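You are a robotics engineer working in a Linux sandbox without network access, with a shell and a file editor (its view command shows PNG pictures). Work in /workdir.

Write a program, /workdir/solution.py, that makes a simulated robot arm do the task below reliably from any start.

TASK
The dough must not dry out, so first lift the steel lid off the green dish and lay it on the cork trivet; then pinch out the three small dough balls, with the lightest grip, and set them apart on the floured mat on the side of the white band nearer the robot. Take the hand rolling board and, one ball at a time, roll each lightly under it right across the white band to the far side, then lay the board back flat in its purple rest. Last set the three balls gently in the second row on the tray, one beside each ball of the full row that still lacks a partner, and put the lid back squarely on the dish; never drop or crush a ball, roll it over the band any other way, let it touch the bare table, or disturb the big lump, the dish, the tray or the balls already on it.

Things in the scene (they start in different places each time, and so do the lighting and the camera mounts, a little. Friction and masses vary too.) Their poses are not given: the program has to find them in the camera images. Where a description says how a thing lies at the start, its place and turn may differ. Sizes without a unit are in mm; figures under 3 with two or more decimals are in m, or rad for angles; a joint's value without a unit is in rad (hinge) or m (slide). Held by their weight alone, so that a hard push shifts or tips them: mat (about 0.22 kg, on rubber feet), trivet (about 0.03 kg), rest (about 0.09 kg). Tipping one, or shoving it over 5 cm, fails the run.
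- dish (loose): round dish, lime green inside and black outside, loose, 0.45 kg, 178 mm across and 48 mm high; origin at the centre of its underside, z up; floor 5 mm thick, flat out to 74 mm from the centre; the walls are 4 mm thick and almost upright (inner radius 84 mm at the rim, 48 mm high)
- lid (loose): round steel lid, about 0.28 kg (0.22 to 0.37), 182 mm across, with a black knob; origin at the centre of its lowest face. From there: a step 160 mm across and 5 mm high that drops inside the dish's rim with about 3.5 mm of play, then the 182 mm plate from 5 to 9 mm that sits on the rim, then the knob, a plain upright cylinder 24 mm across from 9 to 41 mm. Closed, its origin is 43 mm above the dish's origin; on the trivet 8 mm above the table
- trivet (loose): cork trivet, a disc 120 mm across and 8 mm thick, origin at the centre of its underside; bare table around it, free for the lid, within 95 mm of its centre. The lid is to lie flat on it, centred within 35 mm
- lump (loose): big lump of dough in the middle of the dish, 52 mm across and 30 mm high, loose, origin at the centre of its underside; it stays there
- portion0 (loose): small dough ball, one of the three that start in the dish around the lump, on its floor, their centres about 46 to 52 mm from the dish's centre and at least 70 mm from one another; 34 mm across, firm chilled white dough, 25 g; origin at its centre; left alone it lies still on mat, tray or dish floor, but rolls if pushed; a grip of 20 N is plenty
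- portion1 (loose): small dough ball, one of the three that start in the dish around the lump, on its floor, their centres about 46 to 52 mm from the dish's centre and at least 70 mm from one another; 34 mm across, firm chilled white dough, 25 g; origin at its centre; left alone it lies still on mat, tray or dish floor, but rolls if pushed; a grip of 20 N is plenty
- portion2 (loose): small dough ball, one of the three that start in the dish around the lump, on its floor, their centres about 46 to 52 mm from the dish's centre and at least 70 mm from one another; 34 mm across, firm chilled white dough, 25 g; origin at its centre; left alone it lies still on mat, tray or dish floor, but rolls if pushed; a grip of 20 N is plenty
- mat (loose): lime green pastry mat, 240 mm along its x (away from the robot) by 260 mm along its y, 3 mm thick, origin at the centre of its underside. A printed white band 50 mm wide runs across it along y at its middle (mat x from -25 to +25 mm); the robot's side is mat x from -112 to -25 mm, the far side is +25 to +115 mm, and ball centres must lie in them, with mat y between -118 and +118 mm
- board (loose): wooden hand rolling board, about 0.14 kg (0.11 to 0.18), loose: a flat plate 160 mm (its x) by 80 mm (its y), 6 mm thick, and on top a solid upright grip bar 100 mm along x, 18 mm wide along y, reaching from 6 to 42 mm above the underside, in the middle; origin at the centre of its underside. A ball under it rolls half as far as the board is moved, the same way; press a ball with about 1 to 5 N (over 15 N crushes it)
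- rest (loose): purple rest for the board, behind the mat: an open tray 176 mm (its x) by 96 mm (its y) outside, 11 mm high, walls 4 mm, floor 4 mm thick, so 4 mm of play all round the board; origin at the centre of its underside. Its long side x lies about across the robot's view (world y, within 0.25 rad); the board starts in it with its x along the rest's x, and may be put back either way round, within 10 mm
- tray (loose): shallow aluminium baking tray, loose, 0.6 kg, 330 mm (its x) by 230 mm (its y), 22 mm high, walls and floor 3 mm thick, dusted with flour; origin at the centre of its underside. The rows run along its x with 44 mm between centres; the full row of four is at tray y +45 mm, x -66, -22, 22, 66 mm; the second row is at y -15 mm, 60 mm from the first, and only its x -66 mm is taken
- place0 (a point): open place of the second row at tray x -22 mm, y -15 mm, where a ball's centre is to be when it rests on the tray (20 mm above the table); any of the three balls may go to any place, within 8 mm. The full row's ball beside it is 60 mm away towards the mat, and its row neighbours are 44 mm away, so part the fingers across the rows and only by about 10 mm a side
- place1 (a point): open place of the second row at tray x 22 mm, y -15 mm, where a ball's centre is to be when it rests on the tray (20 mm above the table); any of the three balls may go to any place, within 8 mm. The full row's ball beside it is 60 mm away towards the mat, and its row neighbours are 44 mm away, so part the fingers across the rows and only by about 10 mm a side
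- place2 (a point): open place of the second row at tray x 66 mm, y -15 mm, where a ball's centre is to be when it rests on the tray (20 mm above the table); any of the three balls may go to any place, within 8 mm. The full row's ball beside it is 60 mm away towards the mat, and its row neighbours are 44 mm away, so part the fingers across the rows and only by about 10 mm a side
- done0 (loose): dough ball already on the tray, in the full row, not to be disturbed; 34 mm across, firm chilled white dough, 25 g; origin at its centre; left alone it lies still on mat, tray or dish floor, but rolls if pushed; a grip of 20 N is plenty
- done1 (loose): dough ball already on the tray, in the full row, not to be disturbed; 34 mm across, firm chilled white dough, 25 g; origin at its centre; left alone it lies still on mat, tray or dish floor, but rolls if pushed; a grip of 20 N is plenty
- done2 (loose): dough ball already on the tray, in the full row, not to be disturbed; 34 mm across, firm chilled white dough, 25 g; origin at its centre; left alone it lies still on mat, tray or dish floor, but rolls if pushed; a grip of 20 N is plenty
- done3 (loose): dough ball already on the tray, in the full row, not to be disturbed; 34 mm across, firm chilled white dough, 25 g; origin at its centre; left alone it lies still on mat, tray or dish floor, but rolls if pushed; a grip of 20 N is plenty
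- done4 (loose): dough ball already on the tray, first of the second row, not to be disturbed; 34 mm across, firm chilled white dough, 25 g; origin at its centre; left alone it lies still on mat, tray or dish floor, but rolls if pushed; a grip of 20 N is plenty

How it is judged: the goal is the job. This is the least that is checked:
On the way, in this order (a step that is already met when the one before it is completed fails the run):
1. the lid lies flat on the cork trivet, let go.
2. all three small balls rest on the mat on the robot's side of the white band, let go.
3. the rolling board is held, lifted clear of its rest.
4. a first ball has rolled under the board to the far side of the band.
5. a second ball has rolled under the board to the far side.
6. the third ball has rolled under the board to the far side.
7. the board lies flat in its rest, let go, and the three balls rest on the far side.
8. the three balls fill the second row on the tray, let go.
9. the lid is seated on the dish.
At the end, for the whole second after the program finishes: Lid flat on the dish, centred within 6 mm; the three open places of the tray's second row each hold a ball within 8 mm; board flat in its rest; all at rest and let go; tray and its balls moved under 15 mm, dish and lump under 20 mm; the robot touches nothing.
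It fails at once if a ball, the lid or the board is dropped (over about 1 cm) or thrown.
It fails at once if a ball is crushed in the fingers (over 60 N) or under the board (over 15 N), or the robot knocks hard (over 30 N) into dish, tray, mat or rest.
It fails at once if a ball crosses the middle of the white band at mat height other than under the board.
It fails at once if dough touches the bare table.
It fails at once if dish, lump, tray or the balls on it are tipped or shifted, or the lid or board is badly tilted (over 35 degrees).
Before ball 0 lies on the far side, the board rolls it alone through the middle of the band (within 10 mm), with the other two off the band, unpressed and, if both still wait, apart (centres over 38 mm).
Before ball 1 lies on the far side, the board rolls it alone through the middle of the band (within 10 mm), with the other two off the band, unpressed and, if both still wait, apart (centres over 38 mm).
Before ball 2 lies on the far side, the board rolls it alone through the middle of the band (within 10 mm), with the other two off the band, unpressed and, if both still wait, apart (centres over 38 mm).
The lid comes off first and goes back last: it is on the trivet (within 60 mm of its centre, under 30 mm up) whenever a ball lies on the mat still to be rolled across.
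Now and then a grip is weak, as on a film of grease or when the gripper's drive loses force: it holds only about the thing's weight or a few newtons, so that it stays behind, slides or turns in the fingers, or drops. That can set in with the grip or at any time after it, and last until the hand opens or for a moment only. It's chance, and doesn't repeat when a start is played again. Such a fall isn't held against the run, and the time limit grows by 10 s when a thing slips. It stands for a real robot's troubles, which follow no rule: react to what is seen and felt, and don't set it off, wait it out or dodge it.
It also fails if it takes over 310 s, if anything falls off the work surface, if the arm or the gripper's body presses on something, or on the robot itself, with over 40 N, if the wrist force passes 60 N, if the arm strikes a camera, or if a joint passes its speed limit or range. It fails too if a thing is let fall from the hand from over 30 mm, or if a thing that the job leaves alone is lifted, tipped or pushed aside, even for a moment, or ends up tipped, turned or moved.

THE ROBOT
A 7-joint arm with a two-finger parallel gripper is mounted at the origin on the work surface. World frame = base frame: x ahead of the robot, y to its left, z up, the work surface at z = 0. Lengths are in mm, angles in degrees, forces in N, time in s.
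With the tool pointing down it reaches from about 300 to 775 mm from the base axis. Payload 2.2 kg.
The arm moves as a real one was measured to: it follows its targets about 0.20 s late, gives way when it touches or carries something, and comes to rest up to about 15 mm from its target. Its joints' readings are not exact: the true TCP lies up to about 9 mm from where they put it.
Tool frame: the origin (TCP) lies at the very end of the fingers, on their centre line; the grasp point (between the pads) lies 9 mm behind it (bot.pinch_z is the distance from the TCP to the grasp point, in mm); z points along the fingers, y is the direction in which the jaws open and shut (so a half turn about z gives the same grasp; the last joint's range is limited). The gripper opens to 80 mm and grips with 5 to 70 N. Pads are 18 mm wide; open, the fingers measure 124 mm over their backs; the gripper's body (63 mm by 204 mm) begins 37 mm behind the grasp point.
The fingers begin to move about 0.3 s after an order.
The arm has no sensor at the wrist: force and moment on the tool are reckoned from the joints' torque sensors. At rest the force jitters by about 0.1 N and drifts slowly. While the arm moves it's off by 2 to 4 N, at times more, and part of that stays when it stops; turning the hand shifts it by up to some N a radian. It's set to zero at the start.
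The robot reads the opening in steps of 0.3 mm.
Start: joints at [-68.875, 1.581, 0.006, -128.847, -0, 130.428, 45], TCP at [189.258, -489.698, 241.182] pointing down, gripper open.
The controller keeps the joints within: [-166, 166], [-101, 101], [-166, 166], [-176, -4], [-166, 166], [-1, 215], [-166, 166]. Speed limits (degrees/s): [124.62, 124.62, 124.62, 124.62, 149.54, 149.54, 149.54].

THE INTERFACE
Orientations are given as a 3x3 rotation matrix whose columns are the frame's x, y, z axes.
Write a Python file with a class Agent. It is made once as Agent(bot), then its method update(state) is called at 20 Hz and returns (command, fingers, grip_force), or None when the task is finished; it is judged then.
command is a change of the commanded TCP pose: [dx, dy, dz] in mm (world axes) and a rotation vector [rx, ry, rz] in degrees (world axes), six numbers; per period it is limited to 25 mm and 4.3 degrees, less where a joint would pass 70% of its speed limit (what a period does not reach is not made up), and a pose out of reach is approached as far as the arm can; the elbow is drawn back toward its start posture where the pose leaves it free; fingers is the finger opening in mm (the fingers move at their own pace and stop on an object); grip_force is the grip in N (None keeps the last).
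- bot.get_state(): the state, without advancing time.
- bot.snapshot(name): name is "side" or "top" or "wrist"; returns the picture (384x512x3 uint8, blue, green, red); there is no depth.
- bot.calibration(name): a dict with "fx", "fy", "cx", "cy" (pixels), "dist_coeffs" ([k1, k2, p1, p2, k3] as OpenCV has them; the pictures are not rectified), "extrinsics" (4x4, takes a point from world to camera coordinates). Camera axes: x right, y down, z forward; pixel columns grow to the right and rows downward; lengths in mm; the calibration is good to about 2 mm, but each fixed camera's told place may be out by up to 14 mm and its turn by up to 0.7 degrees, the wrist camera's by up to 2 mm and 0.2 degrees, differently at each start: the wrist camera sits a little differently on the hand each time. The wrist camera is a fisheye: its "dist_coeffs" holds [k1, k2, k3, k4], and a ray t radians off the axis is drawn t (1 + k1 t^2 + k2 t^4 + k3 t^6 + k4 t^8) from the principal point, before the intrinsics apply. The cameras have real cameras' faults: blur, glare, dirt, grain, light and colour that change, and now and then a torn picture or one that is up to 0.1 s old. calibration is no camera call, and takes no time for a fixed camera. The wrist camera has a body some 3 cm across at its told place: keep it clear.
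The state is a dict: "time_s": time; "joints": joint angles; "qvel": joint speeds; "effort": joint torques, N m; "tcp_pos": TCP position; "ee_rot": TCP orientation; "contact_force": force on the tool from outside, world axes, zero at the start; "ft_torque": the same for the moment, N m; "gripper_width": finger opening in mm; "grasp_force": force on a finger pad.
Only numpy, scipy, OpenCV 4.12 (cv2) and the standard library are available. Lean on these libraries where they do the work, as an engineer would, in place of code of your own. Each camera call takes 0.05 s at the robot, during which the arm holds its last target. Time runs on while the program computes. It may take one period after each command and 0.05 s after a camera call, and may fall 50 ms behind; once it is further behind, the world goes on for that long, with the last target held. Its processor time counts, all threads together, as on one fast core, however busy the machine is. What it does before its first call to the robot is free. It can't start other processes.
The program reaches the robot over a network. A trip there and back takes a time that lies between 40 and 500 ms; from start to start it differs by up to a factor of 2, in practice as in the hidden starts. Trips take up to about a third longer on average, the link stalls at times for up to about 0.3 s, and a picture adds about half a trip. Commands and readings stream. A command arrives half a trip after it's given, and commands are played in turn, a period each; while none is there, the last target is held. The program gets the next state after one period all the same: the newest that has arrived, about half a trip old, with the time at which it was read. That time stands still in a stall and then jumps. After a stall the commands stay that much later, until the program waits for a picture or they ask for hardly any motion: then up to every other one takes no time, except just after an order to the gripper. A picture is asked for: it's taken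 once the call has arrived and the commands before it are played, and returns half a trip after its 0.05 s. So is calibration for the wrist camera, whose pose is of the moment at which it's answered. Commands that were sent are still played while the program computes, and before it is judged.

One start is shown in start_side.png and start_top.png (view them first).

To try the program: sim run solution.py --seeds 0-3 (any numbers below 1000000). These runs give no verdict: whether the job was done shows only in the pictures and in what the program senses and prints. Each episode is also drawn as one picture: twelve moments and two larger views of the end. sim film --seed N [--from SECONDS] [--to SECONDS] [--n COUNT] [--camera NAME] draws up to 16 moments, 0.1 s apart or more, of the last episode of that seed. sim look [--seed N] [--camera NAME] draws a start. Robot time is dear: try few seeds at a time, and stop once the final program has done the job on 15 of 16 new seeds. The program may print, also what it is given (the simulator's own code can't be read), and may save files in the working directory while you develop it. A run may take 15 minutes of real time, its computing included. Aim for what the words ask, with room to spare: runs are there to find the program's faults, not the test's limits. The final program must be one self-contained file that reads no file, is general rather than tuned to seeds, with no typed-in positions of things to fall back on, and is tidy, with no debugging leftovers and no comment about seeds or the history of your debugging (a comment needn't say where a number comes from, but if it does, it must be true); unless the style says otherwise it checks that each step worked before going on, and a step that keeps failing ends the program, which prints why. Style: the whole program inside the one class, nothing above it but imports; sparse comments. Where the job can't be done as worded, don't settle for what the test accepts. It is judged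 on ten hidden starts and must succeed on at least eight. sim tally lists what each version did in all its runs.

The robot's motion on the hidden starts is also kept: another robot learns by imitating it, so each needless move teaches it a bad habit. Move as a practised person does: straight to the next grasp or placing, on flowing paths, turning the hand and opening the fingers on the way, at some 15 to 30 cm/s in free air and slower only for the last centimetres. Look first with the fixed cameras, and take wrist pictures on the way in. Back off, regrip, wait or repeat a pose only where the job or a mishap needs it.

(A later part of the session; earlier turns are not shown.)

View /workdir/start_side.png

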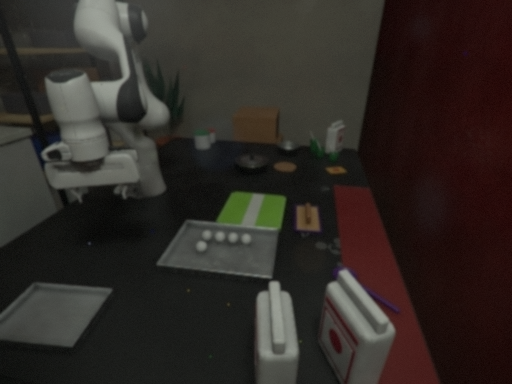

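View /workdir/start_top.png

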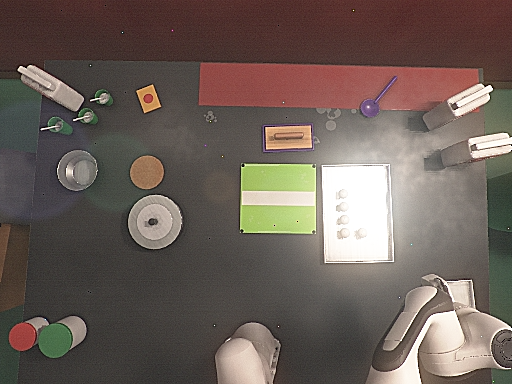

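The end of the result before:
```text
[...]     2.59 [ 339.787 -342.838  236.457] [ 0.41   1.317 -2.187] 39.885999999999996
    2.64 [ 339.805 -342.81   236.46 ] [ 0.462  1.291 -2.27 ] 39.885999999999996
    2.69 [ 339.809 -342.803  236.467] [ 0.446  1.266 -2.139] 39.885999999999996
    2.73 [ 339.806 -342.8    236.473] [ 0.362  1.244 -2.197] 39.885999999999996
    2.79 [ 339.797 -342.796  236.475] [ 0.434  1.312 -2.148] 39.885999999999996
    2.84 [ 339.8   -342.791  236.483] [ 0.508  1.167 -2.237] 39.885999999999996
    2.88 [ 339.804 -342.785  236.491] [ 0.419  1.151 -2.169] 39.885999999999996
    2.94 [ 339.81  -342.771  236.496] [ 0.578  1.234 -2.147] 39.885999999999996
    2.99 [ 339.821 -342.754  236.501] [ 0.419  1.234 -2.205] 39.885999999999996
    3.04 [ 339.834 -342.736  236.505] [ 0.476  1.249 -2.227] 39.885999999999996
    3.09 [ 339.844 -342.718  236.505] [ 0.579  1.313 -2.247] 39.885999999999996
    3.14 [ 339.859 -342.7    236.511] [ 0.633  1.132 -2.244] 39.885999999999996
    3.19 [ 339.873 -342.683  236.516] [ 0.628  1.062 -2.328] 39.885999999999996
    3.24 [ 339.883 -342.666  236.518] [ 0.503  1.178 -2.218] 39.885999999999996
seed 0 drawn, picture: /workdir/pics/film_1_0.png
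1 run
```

```bash
cd /workdir; cat > t0.py <<'E'
import pickle,glob,numpy as np,cv2
np.set_printoptions(precision=3,suppress=True)
D=pickle.load(open(glob.glob('d/p0_*.pkl')[0],'rb'))
T=np.eye(4);T[:3,:3]=D['st']['ee_rot'];T[:3,3]=D['st']['tcp_pos']
print(np.linalg.inv(D['calwrist']['extrinsics']@T))
for n in ['top','side']: print(np.linalg.inv(D['cal'+n]['extrinsics']))
cv2.imwrite('m.png',np.vstack([cv2.resize(D['wrist'][0],None,fx=2.5,fy=2.5,interpolation=cv2.INTER_CUBIC)]))
print([np.abs(D['top'][0].astype(float)-D['top'][i]).mean() for i in (1,2)])
E
python3 t0.py
```

View /workdir/m.png

View /workdir/pics/film_1_0.png

```text
[[ -0.001  -0.943  -0.332  72.674]
 [  1.     -0.     -0.001  -4.466]
 [  0.     -0.332   0.943 -92.148]
 [  0.      0.      0.      1.   ]]
[[  -0.013   -0.996    0.088  409.284]
 [  -1.       0.013   -0.003  -24.703]
 [   0.001   -0.088   -0.996 1196.505]
 [   0.       0.       0.       1.   ]]
[[    0.986     0.076    -0.149   674.465]
 [    0.167    -0.425     0.89  -1039.174]
 [    0.004    -0.902    -0.431   549.059]
 [    0.        0.        0.        1.   ]]
[np.float64(1.9401668972439237), np.float64(2.5235782199435763)]
```

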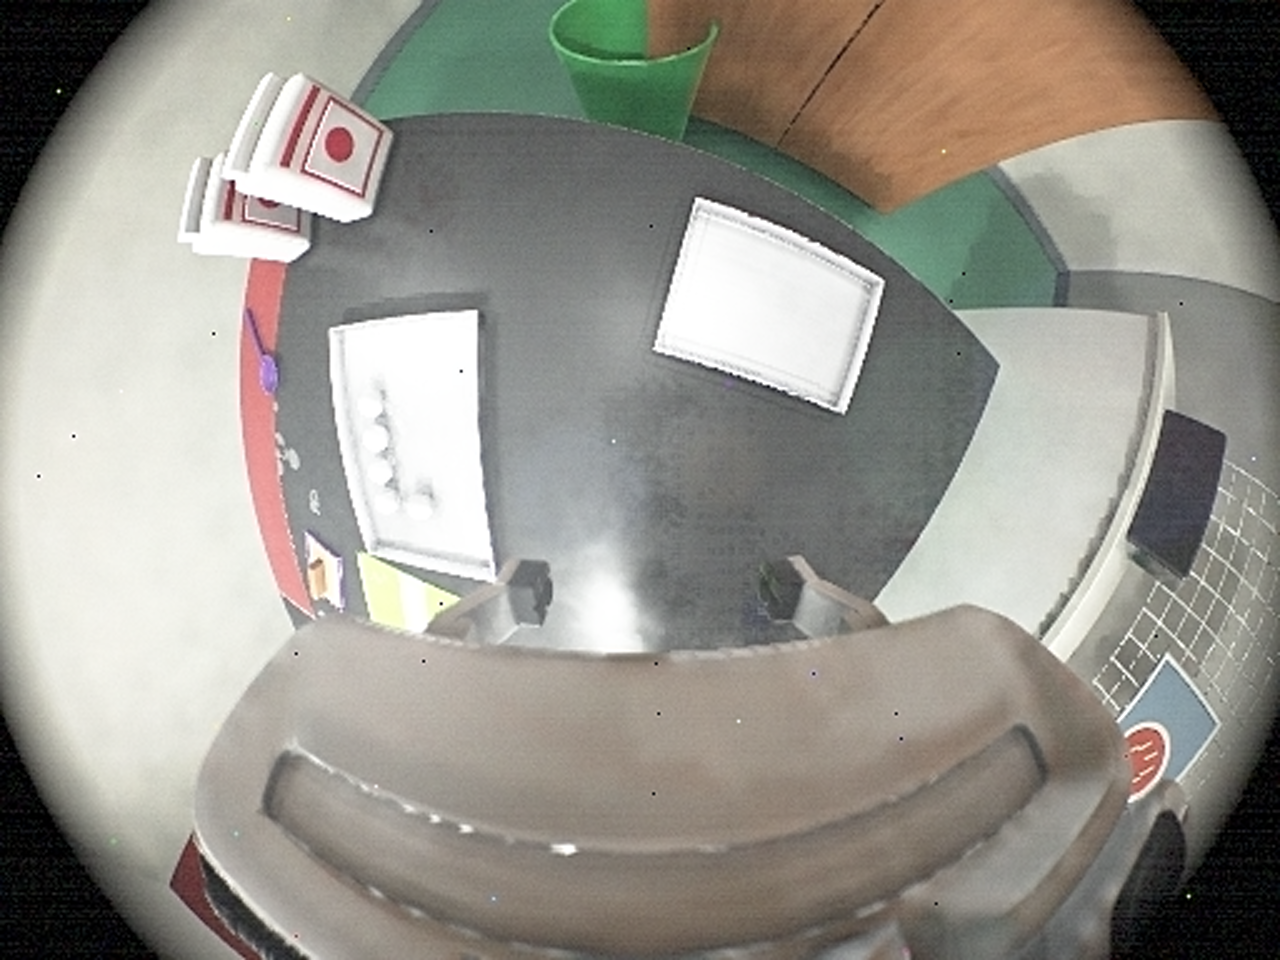

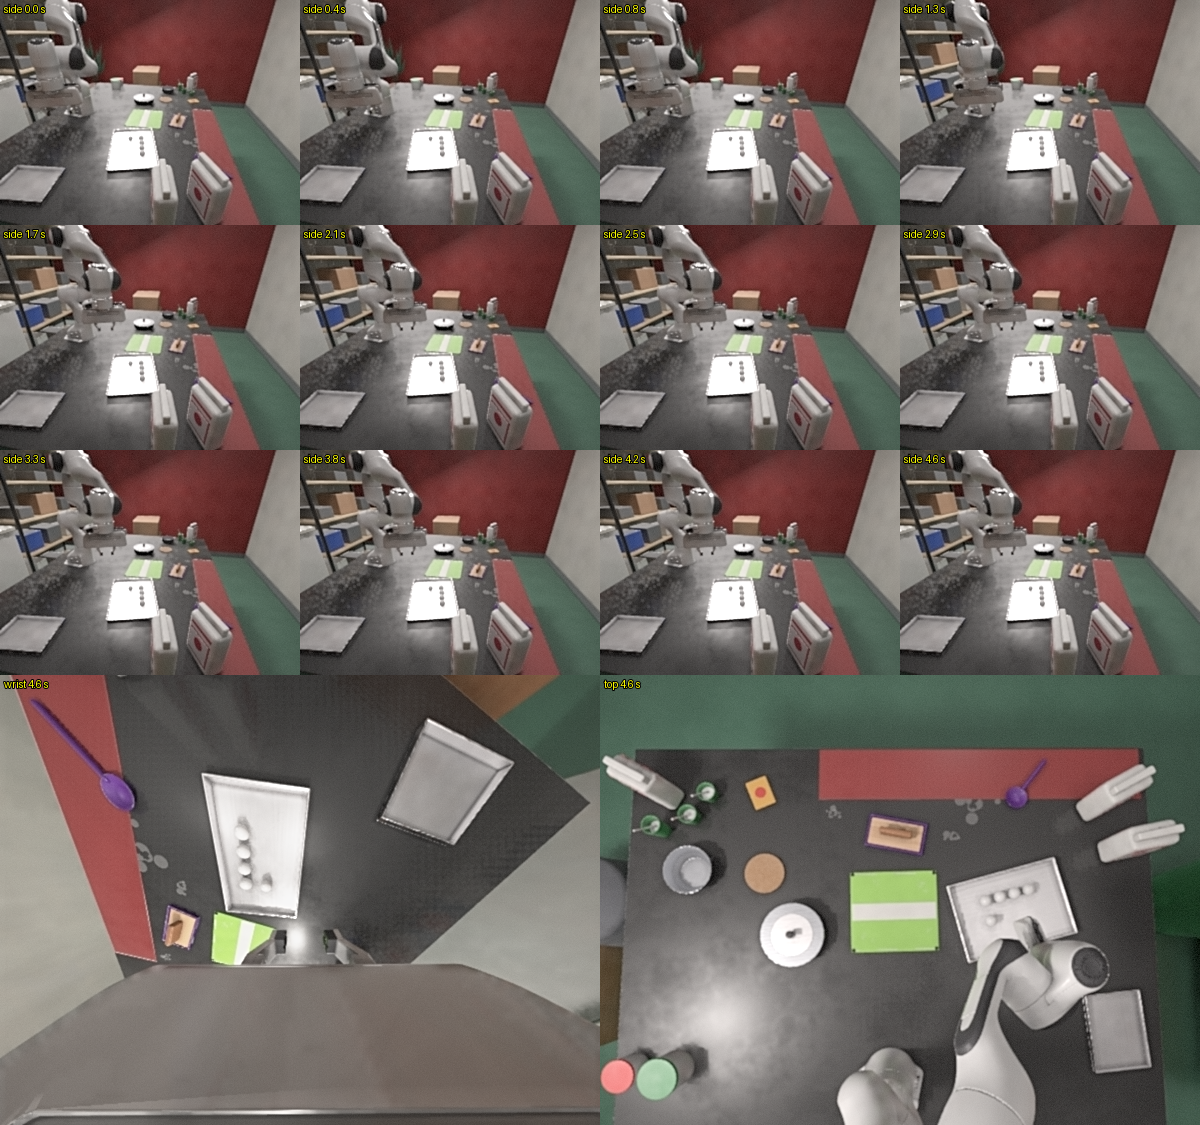

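```bash
cd /workdir; for s in $(seq 24 71); do p=$(sim look --seed $s --camera top | awk '{print $2}'); cp $p d/looktop_$s.png; done; rm pics/look_*; 
cat > top.py <<'E'
import pickle,glob,numpy as np,cv2,time
D=pickle.load(open(glob.glob('d/p0_*.pkl')[0],'rb'))
cal=D['caltop']
K=np.array([[cal['fx'],0,cal['cx']],[0,cal['fy'],cal['cy']],[0,0,1]]);Dc=np.array(cal['dist_coeffs']);E=cal['extrinsics']
RES=4.;X0,Y0=150,-750;NX,NY=200,350
def ortho(img,z):
    H=E[:3]@np.array([[RES,0,X0],[0,RES,Y0],[0,0,z],[0,0,1]])
    m=cv2.initUndistortRectifyMap(K,Dc,np.linalg.inv(H),np.eye(3),(NX,NY),cv2.CV_32FC1)
    return cv2.remap(img,*m,cv2.INTER_LINEAR)
def edges(im,soft):
    gx=cv2.Sobel(im,cv2.CV_32F,1,0)/8;gy=cv2.Sobel(im,cv2.CV_32F,0,1)/8
    if im.ndim==2: gx=gx[...,None];gy=gy[...,None]
    a=(gx*gx).mean(2);b=(gy*gy).mean(2);c=(gx*gy).mean(2)
    return np.dstack([a-b,2*c])/(a+b+soft**2)[...,None]
def shape(size,yaw,n):
    x,y=np.meshgrid(*[(np.arange(n)-n//2)*RES]*2)
    c,s=np.cos(yaw),np.sin(yaw)
    d=np.hypot(x,y)-size[0]/2 if len(size)==1 else np.maximum(abs(c*x+s*y)-size[0]/2,abs(c*y-s*x)-size[1]/2)
    return np.clip(.5-d/RES/1.5,0,1).astype(np.float32)
def find(img,z,size,yaws,tint,hole=None):
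    im=ortho(img,z)
    ed=edges(im,5)
    f=tint(*cv2.split(im))
    n=int(np.hypot.reduce(size)/RES/2+5)*2+1
    best=(-9,)
    for yaw in yaws:
        m=shape(size,yaw,n)
        t=edges(m*255,30); t/=np.abs(np.hypot(t[...,0],t[...,1])).sum()
        ring=shape(np.add(size,32),yaw,n)-m
        sc=cv2.matchTemplate(ed,t,cv2.TM_CCORR)+cv2.matchTemplate(f,m/m.sum()-ring/ring.sum(),cv2.TM_CCORR)
        _,v,_,l=cv2.minMaxLoc(sc)
        if v>best[0]: best=(v,X0+(l[0]+n//2)*RES,Y0+(l[1]+n//2)*RES,yaw,sc,l)
    sc=best[4].copy();cv2.circle(sc,best[5],15,-9,-1)
    return best[:4]+(sc.max(),)
O={'mat':(3,(240,260),np.radians(np.arange(-12,13,2)),lambda b,g,r:np.clip((g-b-np.maximum(r-g,0))/60,0,1)),
'rest':(10,(172,92),np.radians(np.arange(72,109,3)),lambda b,g,r:np.clip((r-b-2*np.maximum(g-r,0))/80,0,.5)),
'trivet':(8,(120,),[0],lambda b,g,r:np.clip(np.minimum(r-g+10,g-b)/50,0,.5)),
'lid':(52,(182,),[0],lambda b,g,r:np.clip(np.minimum(np.minimum(b,g),r)/400,0,1)),
'tray':(22,(330,230),np.radians(np.arange(-90,90,3)),lambda b,g,r:np.minimum(np.minimum(b,g),r)/400)}
out=[]
for s in range(72):
    raw=cv2.imread(f'd/looktop_{s}.png');img=cv2.GaussianBlur(raw.astype(np.float32),(0,0),.8)
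    t=time.process_time();line=''
    for k,(z,size,yaws,tint) in O.items():
        v,x,y,yaw,v2=find(img,z,size,yaws,tint)
        line+=f' {k} {x:.0f},{y:.0f},{np.degrees(yaw):.0f} [{v:.2f}/{v2:.2f}]'
        if len(size)==1: a=np.linspace(0,6.28,30);P=np.c_[np.cos(a),np.sin(a)]*size[0]/2
        else: P=np.array([[1,1],[1,-1],[-1,-1],[-1,1]])*np.array(size)/2
        P=P@np.array([[np.cos(yaw),np.sin(yaw)],[-np.sin(yaw),np.cos(yaw)]])+[x,y]
        uv=cv2.projectPoints(np.c_[P,np.full(len(P),z)],cv2.Rodrigues(E[:3,:3])[0],E[:3,3],K,Dc)[0]
        cv2.polylines(raw,[np.round(uv).astype(np.int32)],True,(0,0,255),1)
    print(s,line,round(time.process_time()-t,2));out.append(raw[100:290,100:450])
for k in range(2):
    cv2.imwrite(f'm{k}.png',np.vstack([np.hstack(out[36*k+j*6:36*k+j*6+6]) for j in range(6)]))
E
python3 top.py
```

View /workdir/m1.png

```text
0  mat 482,-10,2 [1.36/0.73] rest 714,-18,78 [1.18/0.45] trivet 602,382,0 [1.30/0.53] lid 414,286,0 [1.18/0.46] tray 482,-358,-75 [1.16/0.60] 0.76
1  mat 474,38,-2 [1.47/0.85] rest 694,26,93 [1.15/0.91] trivet 614,346,0 [1.32/0.51] lid 406,282,0 [1.19/0.42] tray 494,-358,-6 [1.20/0.58] 0.74
2  mat 478,-110,-4 [1.50/0.76] rest 678,-154,93 [1.10/0.43] trivet 602,346,0 [1.10/0.43] lid 398,266,0 [1.24/0.42] tray 454,-390,9 [1.01/0.51] 0.76
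3  mat 510,-42,-6 [1.47/0.79] rest 734,-70,93 [1.05/0.51] trivet 674,274,0 [1.25/0.66] lid 406,230,0 [1.17/0.39] tray 574,-390,39 [1.08/0.55] 0.77
4  mat 462,-46,-2 [1.54/0.81] rest 678,-62,99 [0.95/0.52] trivet 606,314,0 [1.20/0.91] lid 430,274,0 [1.10/0.45] tray 482,-342,0 [1.21/0.60] 0.76
5  mat 494,-82,2 [1.51/0.81] rest 694,-62,90 [1.12/0.66] trivet 618,378,0 [1.33/0.51] lid 434,282,0 [0.98/0.43] tray 486,-338,0 [1.17/0.57] 0.76
6  mat 486,-14,-4 [1.49/0.82] rest 710,-6,87 [1.10/0.88] trivet 622,334,0 [1.24/0.63] lid 382,278,0 [1.20/0.40] tray 510,-282,0 [1.15/0.62] 0.74
7  mat 486,-58,-2 [1.49/0.80] rest 702,-78,75 [0.97/0.47] trivet 662,246,0 [1.20/0.63] lid 454,190,0 [1.21/0.41] tray 482,-350,3 [1.10/0.54] 0.75
8  mat 470,110,-2 [1.53/0.75] rest 706,106,78 [1.09/0.41] trivet 602,390,0 [1.31/0.84] lid 430,346,0 [1.13/0.40] tray 518,-266,48 [1.10/0.54] 0.76
9  mat 434,30,4 [1.29/0.75] rest 634,2,90 [0.99/0.83] trivet 586,394,0 [0.91/0.44] lid 390,294,0 [0.87/0.41] tray 530,-346,54 [1.13/0.55] 0.64
10  mat 486,-38,-4 [1.54/0.81] rest 718,-86,99 [1.08/0.58] trivet 650,374,0 [1.33/0.49] lid 454,262,0 [1.19/0.45] tray 486,-318,3 [1.22/0.62] 0.65
11  mat 474,-62,-2 [1.09/0.59] rest 542,-30,87 [0.85/0.82] trivet 606,262,0 [1.12/0.51] lid 394,222,0 [0.98/0.38] tray 506,-414,-87 [0.99/0.58] 0.66
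12  mat 474,-66,-2 [1.53/0.75] rest 678,-58,96 [1.11/0.58] trivet 586,430,0 [1.27/0.75] lid 382,346,0 [1.22/0.43] tray 486,-394,-87 [1.14/0.61] 0.63
13  mat 498,-14,2 [1.48/0.75] rest 698,-42,96 [1.06/0.52] trivet 650,302,0 [1.20/0.47] lid 390,258,0 [1.08/0.46] tray 522,-298,-3 [1.06/0.51] 0.69
14  mat 506,-54,-4 [1.48/0.78] rest 742,-14,102 [1.13/0.40] trivet 646,382,0 [1.24/0.75] lid 442,258,0 [1.19/0.42] tray 478,-306,-6 [1.05/0.55] 0.63
15  mat 478,-82,-4 [1.52/0.74] rest 694,-114,75 [0.97/0.39] trivet 602,378,0 [1.24/0.60] lid 402,266,0 [1.15/0.41] tray 454,-462,15 [1.10/0.59] 0.61
16  mat 494,-14,2 [1.51/0.72] rest 698,6,99 [0.96/0.62] trivet 570,350,0 [1.19/0.63] lid 394,218,0 [1.01/0.36] tray 522,-394,-9 [1.05/0.56] 0.6
17  mat 494,-62,-2 [1.49/0.82] rest 714,-94,90 [1.19/0.79] trivet 590,370,0 [1.30/0.48] lid 454,230,0 [1.18/0.42] tray 474,-338,0 [1.14/0.55] 0.66
18  mat 458,-34,-2 [1.44/0.77] rest 698,-62,87 [1.04/0.98] trivet 606,334,0 [1.13/0.71] lid 426,258,0 [1.08/0.48] tray 474,-358,-6 [1.11/0.57] 0.64
19  mat 470,10,0 [1.53/0.80] rest 694,-54,99 [1.05/0.39] trivet 606,314,0 [1.28/0.72] lid 390,278,0 [1.10/0.39] tray 498,-318,3 [1.11/0.57] 0.72
20  mat 466,6,2 [1.52/0.84] rest 678,-42,84 [1.12/0.62] trivet 590,398,0 [1.33/0.58] lid 430,318,0 [1.20/0.41] tray 478,-302,0 [1.16/0.58] 0.73
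21  mat 438,22,0 [1.51/0.83] rest 658,34,96 [1.01/0.79] trivet 558,438,0 [1.25/0.64] lid 402,294,0 [1.23/0.42] tray 434,-286,9 [1.06/0.51] 0.71
22  mat 446,-90,2 [1.36/0.77] rest 682,-102,78 [1.04/0.51] trivet 606,346,0 [1.23/0.44] lid 386,254,0 [1.25/0.46] tray 462,-350,-3 [1.00/0.54] 0.7
23  mat 494,-22,-2 [1.54/0.74] rest 738,-18,90 [0.98/0.71] trivet 666,290,0 [1.21/0.76] lid 426,254,0 [1.19/0.39] tray 522,-362,-63 [1.16/0.56] 0.65
24  mat 438,-70,-2 [1.54/0.77] rest 654,-54,81 [1.13/0.46] trivet 582,350,0 [0.91/0.43] lid 398,246,0 [1.26/0.37] tray 430,-354,-9 [1.06/0.48] 0.65
25  mat 502,26,0 [1.52/0.80] rest 714,54,99 [1.06/0.52] trivet 610,374,0 [1.28/0.73] lid 414,270,0 [1.11/0.41] tray 486,-354,-33 [1.09/0.56] 0.67
26  mat 490,-2,-2 [1.54/0.76] rest 718,-30,75 [1.19/0.44] trivet 630,322,0 [1.35/0.54] lid 398,262,0 [1.16/0.44] tray 474,-374,12 [1.17/0.59] 0.69
27  mat 530,-14,2 [1.54/0.82] rest 738,-26,96 [0.94/0.81] trivet 642,294,0 [1.21/0.68] lid 426,266,0 [1.21/0.45] tray 502,-394,-27 [1.05/0.52] 0.62
28  mat 458,-10,2 [1.56/0.75] rest 682,18,78 [0.98/0.35] trivet 618,306,0 [1.18/0.71] lid 350,298,0 [1.05/0.40] tray 466,-370,-39 [1.12/0.55] 0.65
29  mat 462,6,-2 [1.44/0.72] rest 678,2,78 [0.91/0.50] trivet 590,354,0 [0.85/0.57] lid 370,250,0 [1.23/0.46] tray 454,-398,-21 [0.99/0.50] 0.66
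30  mat 446,18,0 [1.49/0.76] rest 686,-34,90 [1.28/0.66] trivet 602,306,0 [1.30/0.46] lid 370,266,0 [1.22/0.46] tray 446,-278,15 [1.24/0.58] 0.64
31  mat 486,-26,0 [1.49/0.75] rest 418,-66,90 [0.95/0.89] trivet 638,342,0 [1.26/0.45] lid 386,262,0 [1.09/0.45] tray 474,-306,-6 [1.07/0.53] 0.64
32  mat 498,-30,0 [1.47/0.80] rest 734,-18,102 [1.07/0.38] trivet 598,398,0 [1.15/0.43] lid 394,282,0 [1.06/0.34] tray 494,-346,-3 [1.02/0.49] 0.6
33  mat 486,-134,-4 [1.45/0.77] rest 726,-110,81 [1.10/0.77] trivet 682,258,0 [1.23/0.44] lid 438,226,0 [1.28/0.42] tray 518,-446,27 [1.03/0.54] 0.67
34  mat 482,-74,-2 [1.53/0.72] rest 690,-62,90 [0.94/0.80] trivet 582,338,0 [1.11/0.55] lid 402,270,0 [1.19/0.49] tray 458,-326,-9 [1.22/0.61] 0.68
35  mat 490,22,-2 [1.47/0.84] rest 706,-38,84 [1.12/0.77] trivet 558,358,0 [1.34/0.73] lid 378,290,0 [1.22/0.43] tray 430,-382,-48 [1.08/0.58] 0.63
36  mat 442,2,-4 [1.52/0.80] rest 674,-14,84 [0.95/0.78] trivet 594,342,0 [1.24/0.48] lid 410,286,0 [1.28/0.46] tray 534,-350,48 [1.17/0.58] 0.58
37  mat 442,-98,-2 [1.54/0.84] rest 670,-62,78 [0.94/0.63] trivet 514,430,0 [1.02/0.48] lid 426,-534,0 [0.42/0.41] tray 410,-470,-60 [1.13/0.57] 0.57
38  mat 490,22,-4 [1.48/0.76] rest 714,-22,81 [1.05/0.54] trivet 626,350,0 [1.22/0.84] lid 382,298,0 [1.19/0.44] tray 494,-278,-12 [1.12/0.57] 0.59
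39  mat 474,-46,-2 [1.37/0.74] rest 682,-66,96 [0.93/0.54] trivet 630,278,0 [1.31/0.68] lid 394,238,0 [1.14/0.43] tray 526,-398,-78 [1.06/0.56] 0.56
40  mat 446,-50,-2 [1.50/0.78] rest 674,-50,84 [1.11/0.68] trivet 598,254,0 [1.25/0.43] lid 406,198,0 [1.11/0.41] tray 474,-430,-63 [1.12/0.58] 0.56
41  mat 474,22,-4 [1.46/0.75] rest 698,-38,105 [1.05/0.39] trivet 610,366,0 [1.34/0.78] lid 442,290,0 [1.20/0.42] tray 526,-394,-33 [1.15/0.57] 0.57
42  mat 474,30,-2 [1.51/0.76] rest 710,70,84 [1.05/0.51] trivet 634,398,0 [1.23/0.66] lid 446,294,0 [1.26/0.41] tray 478,-306,3 [1.13/0.59] 0.56
43  mat 486,42,-4 [1.41/0.72] rest 726,14,75 [1.20/0.55] trivet 650,334,0 [1.25/0.64] lid 418,302,0 [1.26/0.44] tray 526,-310,54 [1.03/0.51] 0.57
44  mat 450,-46,2 [1.46/0.74] rest 686,-86,99 [1.12/0.53] trivet 546,418,0 [1.20/0.43] lid 362,318,0 [1.19/0.37] tray 466,-366,-78 [0.98/0.45] 0.57
45  mat 458,-34,-4 [1.37/0.71] rest 698,-70,93 [1.04/0.80] trivet 586,390,0 [1.03/0.45] lid 390,290,0 [1.24/0.44] tray 470,-358,-87 [1.17/0.57] 0.57
46  mat 506,-10,-4 [1.50/0.77] rest 734,-6,93 [1.18/0.56] trivet 606,394,0 [1.30/0.90] lid 442,238,0 [1.09/0.44] tray 498,-346,0 [1.23/0.61] 0.57
47  mat 522,86,2 [1.38/0.72] rest 734,70,90 [1.11/0.54] trivet 618,374,0 [1.15/0.74] lid 442,354,0 [1.14/0.36] tray 542,-262,21 [0.94/0.44] 0.56
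48  mat 518,-78,-4 [1.52/0.82] rest 738,-62,87 [0.96/0.75] trivet 646,318,0 [0.98/0.44] lid 410,254,0 [1.24/0.42] tray 482,-366,0 [1.05/0.53] 0.57
49  mat 490,26,2 [1.53/0.72] rest 710,-38,78 [1.04/0.38] trivet 598,346,0 [1.27/0.75] lid 350,342,0 [1.16/0.41] tray 490,-402,-36 [1.02/0.51] 0.56
50  mat 478,70,-2 [1.43/0.74] rest 714,26,96 [1.16/0.52] trivet 626,370,0 [1.29/0.61] lid 418,334,0 [1.21/0.46] tray 474,-330,3 [1.11/0.56] 0.6
51  mat 458,-78,-2 [1.59/0.76] rest 682,-78,90 [0.95/0.72] trivet 606,286,0 [1.10/0.50] lid 422,258,0 [1.16/0.43] tray 438,-442,0 [1.13/0.52] 0.68
52  mat 466,-66,0 [1.53/0.76] rest 698,-34,84 [1.09/0.56] trivet 614,350,0 [1.21/0.59] lid 390,254,0 [1.16/0.42] tray 454,-398,-6 [1.16/0.59] 0.73
53  mat 510,74,4 [1.49/0.74] rest 722,26,90 [1.13/0.50] trivet 634,378,0 [1.24/0.83] lid 386,306,0 [1.14/0.36] tray 518,-314,3 [1.03/0.54] 0.73
54  mat 510,18,-2 [1.50/0.83] rest 726,-50,93 [1.05/0.89] trivet 626,338,0 [1.22/0.49] lid 398,266,0 [1.23/0.42] tray 518,-390,3 [1.27/0.64] 0.73
55  mat 482,14,-2 [1.52/0.80] rest 706,-18,84 [1.09/0.74] trivet 618,274,0 [1.33/0.62] lid 434,250,0 [1.16/0.46] tray 542,-394,66 [1.09/0.54] 0.72
56  mat 494,-2,2 [1.33/0.76] rest 714,34,93 [0.87/0.85] trivet 582,378,0 [1.15/0.54] lid 418,242,0 [1.08/0.47] tray 494,-322,0 [1.19/0.60] 0.71
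57  mat 458,-18,2 [1.33/0.79] rest 686,-14,90 [1.13/0.97] trivet 646,294,0 [1.17/0.47] lid 414,238,0 [1.19/0.40] tray 558,-358,-87 [1.08/0.63] 0.71
58  mat 430,-18,-6 [1.52/0.86] rest 638,-38,81 [1.02/0.82] trivet 574,390,0 [1.19/0.55] lid 366,290,0 [1.17/0.41] tray 418,-418,-33 [1.10/0.53] 0.73
59  mat 446,18,2 [1.46/0.81] rest 690,38,75 [1.07/0.38] trivet 654,346,0 [1.28/0.84] lid 414,310,0 [1.15/0.38] tray 542,-234,9 [1.04/0.49] 0.73
60  mat 510,30,-2 [1.53/0.71] rest 718,-38,81 [1.01/0.44] trivet 642,362,0 [1.21/0.90] lid 430,326,0 [1.01/0.38] tray 506,-394,-9 [1.04/0.55] 0.72
61  mat 478,-14,-4 [1.53/0.85] rest 706,10,81 [1.08/0.59] trivet 590,338,0 [1.34/0.48] lid 326,326,0 [1.15/0.38] tray 478,-318,3 [1.04/0.50] 0.67
62  mat 458,-2,-2 [1.55/0.79] rest 682,18,99 [1.02/0.55] trivet 634,314,0 [1.29/0.68] lid 410,282,0 [1.22/0.40] tray 474,-422,81 [1.15/0.59] 0.56
63  mat 474,82,0 [1.46/0.69] rest 726,90,93 [1.04/0.91] trivet 586,434,0 [1.21/0.65] lid 390,318,0 [1.17/0.45] tray 534,-258,36 [1.03/0.53] 0.58
64  mat 450,-50,2 [1.38/0.67] rest 690,-18,93 [1.09/0.94] trivet 606,382,0 [1.35/0.49] lid 386,254,0 [1.20/0.41] tray 490,-442,84 [1.10/0.58] 0.56
65  mat 466,22,-4 [1.46/0.66] rest 718,-18,102 [1.08/0.42] trivet 618,390,0 [1.26/0.51] lid 398,274,0 [1.12/0.43] tray 510,-450,60 [1.02/0.50] 0.54
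66  mat 506,-22,-2 [1.47/0.82] rest 718,-14,99 [1.18/0.42] trivet 634,262,0 [1.30/0.82] lid 426,242,0 [1.18/0.42] tray 538,-354,9 [1.07/0.56] 0.56
67  mat 450,-2,-4 [1.51/0.78] rest 674,-46,78 [1.15/0.41] trivet 598,374,0 [1.24/0.43] lid 374,270,0 [1.29/0.42] tray 490,-318,15 [1.08/0.51] 0.62
68  mat 470,-58,-2 [1.41/0.75] rest 702,-42,102 [0.93/0.39] trivet 614,294,0 [1.24/0.74] lid 418,274,0 [1.16/0.56] tray 550,-446,-90 [1.20/0.70] 0.66
69  mat 490,-66,0 [1.50/0.72] rest 726,-74,102 [1.06/0.39] trivet 654,314,0 [1.25/0.65] lid 430,266,0 [1.06/0.39] tray 546,-398,15 [1.17/0.59] 0.67
70  mat 494,-10,0 [1.55/0.84] rest 710,-34,87 [1.03/0.62] trivet 666,318,0 [1.27/0.81] lid 430,286,0 [1.12/0.44] tray 498,-402,9 [1.09/0.59] 0.64
71  mat 490,-70,-2 [1.51/0.72] rest 718,-78,93 [1.17/0.57] trivet 622,310,0 [1.10/0.50] lid 402,230,0 [1.18/0.44] tray 538,-362,18 [1.05/0.54] 0.65
```

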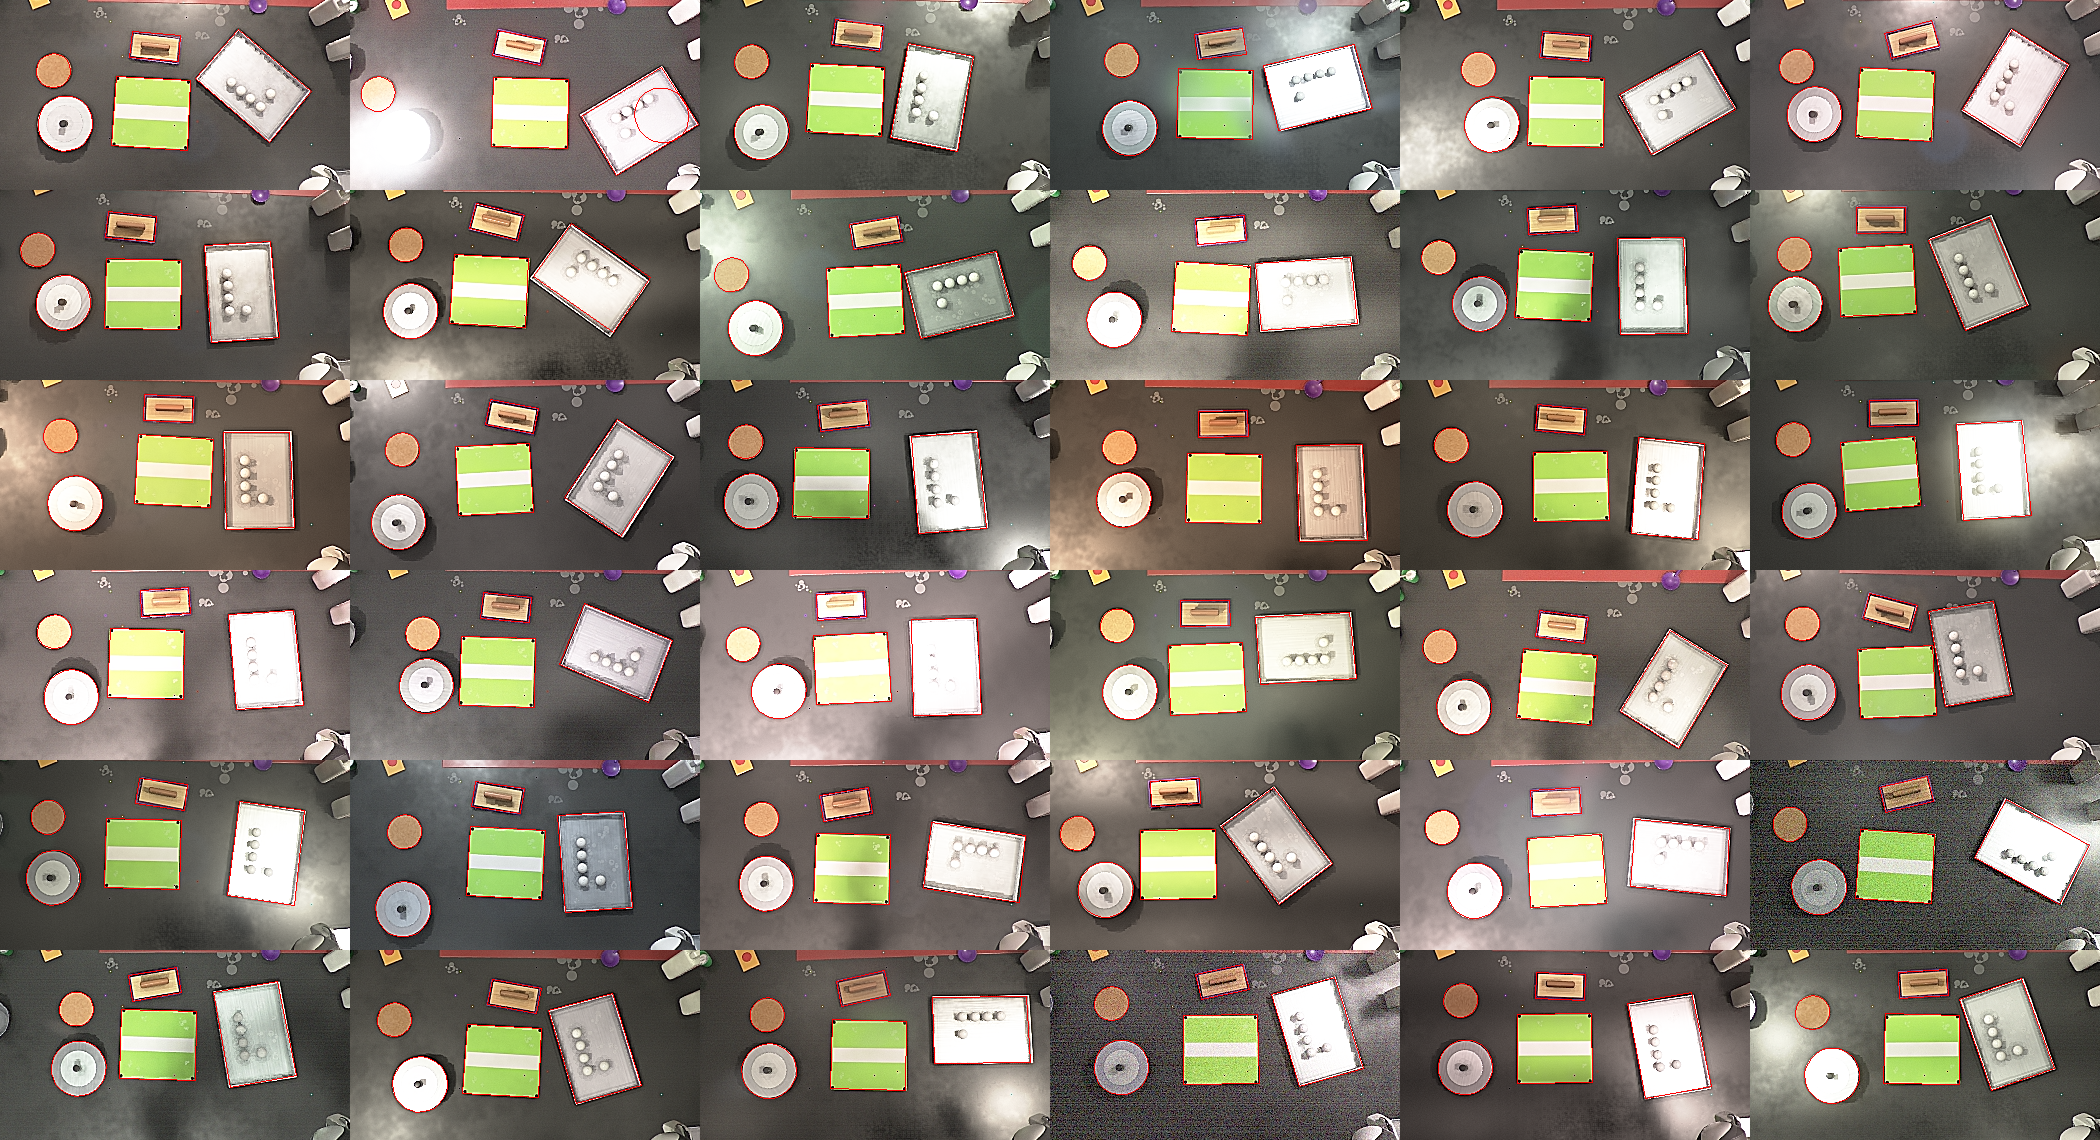

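```bash
cd /workdir; cat > probe1.py <<'E'
import numpy as np, cv2, pickle, time, os
from scipy.spatial.transform import Rotation as Rot
class Agent:
    def __init__(s,bot):
        s.bot=bot; s.g=s.run(); s.f=open('d/p1.pkl','wb')
    def update(s,st):
        s.st=st
        r=next(s.g,None)
        pickle.dump(('s',st,s.ref.copy(),s.tag),s.f); s.f.flush()
        return r
    def R(s,yaw): return Rot.from_euler('z',yaw,degrees=True)*Rot.from_euler('x',180,degrees=True)
    def go(s,p,v=300,wait=0,stop=None):
        a=s.ref.copy(); d=np.array(p,float)-a
        n=int(max(8,20*1.5*np.linalg.norm(d[:3])/v,20*1.5*abs(d[3])/70))
        for i in range(1,n+1+wait):
            u=min(1,i/n); new=a+d*u*u*(3-2*u); dd=new-s.ref; s.ref=new
            yield [*dd[:3],0,0,dd[3]],s.w,20
            if stop and stop(): return
    def pic(s,name):
        a=s.bot.get_state(); im=s.bot.snapshot('wrist'); b=s.bot.get_state()
        pickle.dump(('p',name,im,a,b),s.f)
    def run(s):
        b=s.bot; s.w=60; s.tag=''
        s.ref=np.array([189.258,-489.698,241.182,-68.875])
        pickle.dump(('c',b.calibration('wrist'),s.st),s.f)
        s.tag='lid'
        yield from s.go([414,286,170,20],wait=20); s.pic('lid170')
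        yield from s.go([414,286,120,20],wait=20); s.pic('lid120')
        s.tag='small'
        for i in range(20): yield from s.go(s.ref+[0.6,0,0,0]) if False else s.creep([.5,0,0])
        for i in range(10): yield from s.creep([0,0,0])
        for i in range(20): yield from s.creep([-.5,.5,0])
        for i in range(10): yield from s.creep([0,0,0])
        s.tag='board'
        yield from s.go([714,-18,140,78],wait=15); s.pic('b140')
        yield from s.go([714,-18,85,78],wait=15); s.pic('b85')
        s.tag='mat'
        yield from s.go([430,-10,110,0],wait=15); s.pic('m110'); s.w=0
        yield from s.go([390,-10,55,0],wait=20); s.pic('m55')
        s.tag='slide'
        yield from s.go([590,-10,55,0],v=90,wait=15); s.pic('m55b')
        yield from s.go([450,-10,35,0],wait=15); s.pic('m35')
        s.tag='touch'
        f0=s.st['contact_force'][2]
        for i in range(70):
            yield from s.creep([0,0,-.8])
            if s.st['contact_force'][2]-f0>9: break
        for i in range(12): yield from s.creep([0,0,0])
        s.pic('touch')
        for i in range(25): yield from s.creep([0,0,.8])
        s.tag='tray'; s.w=54
        yield from s.go([450,-10,110,0])
        yield from s.go([470,-358,110,-75],wait=15); s.pic('t110')
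        yield from s.go([470,-358,70,-75],wait=15); s.pic('t70')
    def creep(s,d):
        s.ref[:3]+=d
        yield [*d,0,0,0],s.w,20
E
sim run probe1.py --seeds 0; python3 -c "import matplotlib"
```

```text
seed 0: ran (34.43 s)
  peaks (forces smoothed over 0.04 s; joint_speed as a share of its limit): {'wrist_N': 10.0, 'joint_speed': 0.47}
seed 0 drawn, picture: /workdir/pics/film_2_0.png
1 run
Traceback (most recent call last):
  File "<string>", line 1, in <module>
    import matplotlib
ModuleNotFoundError: No module named 'matplotlib'
```

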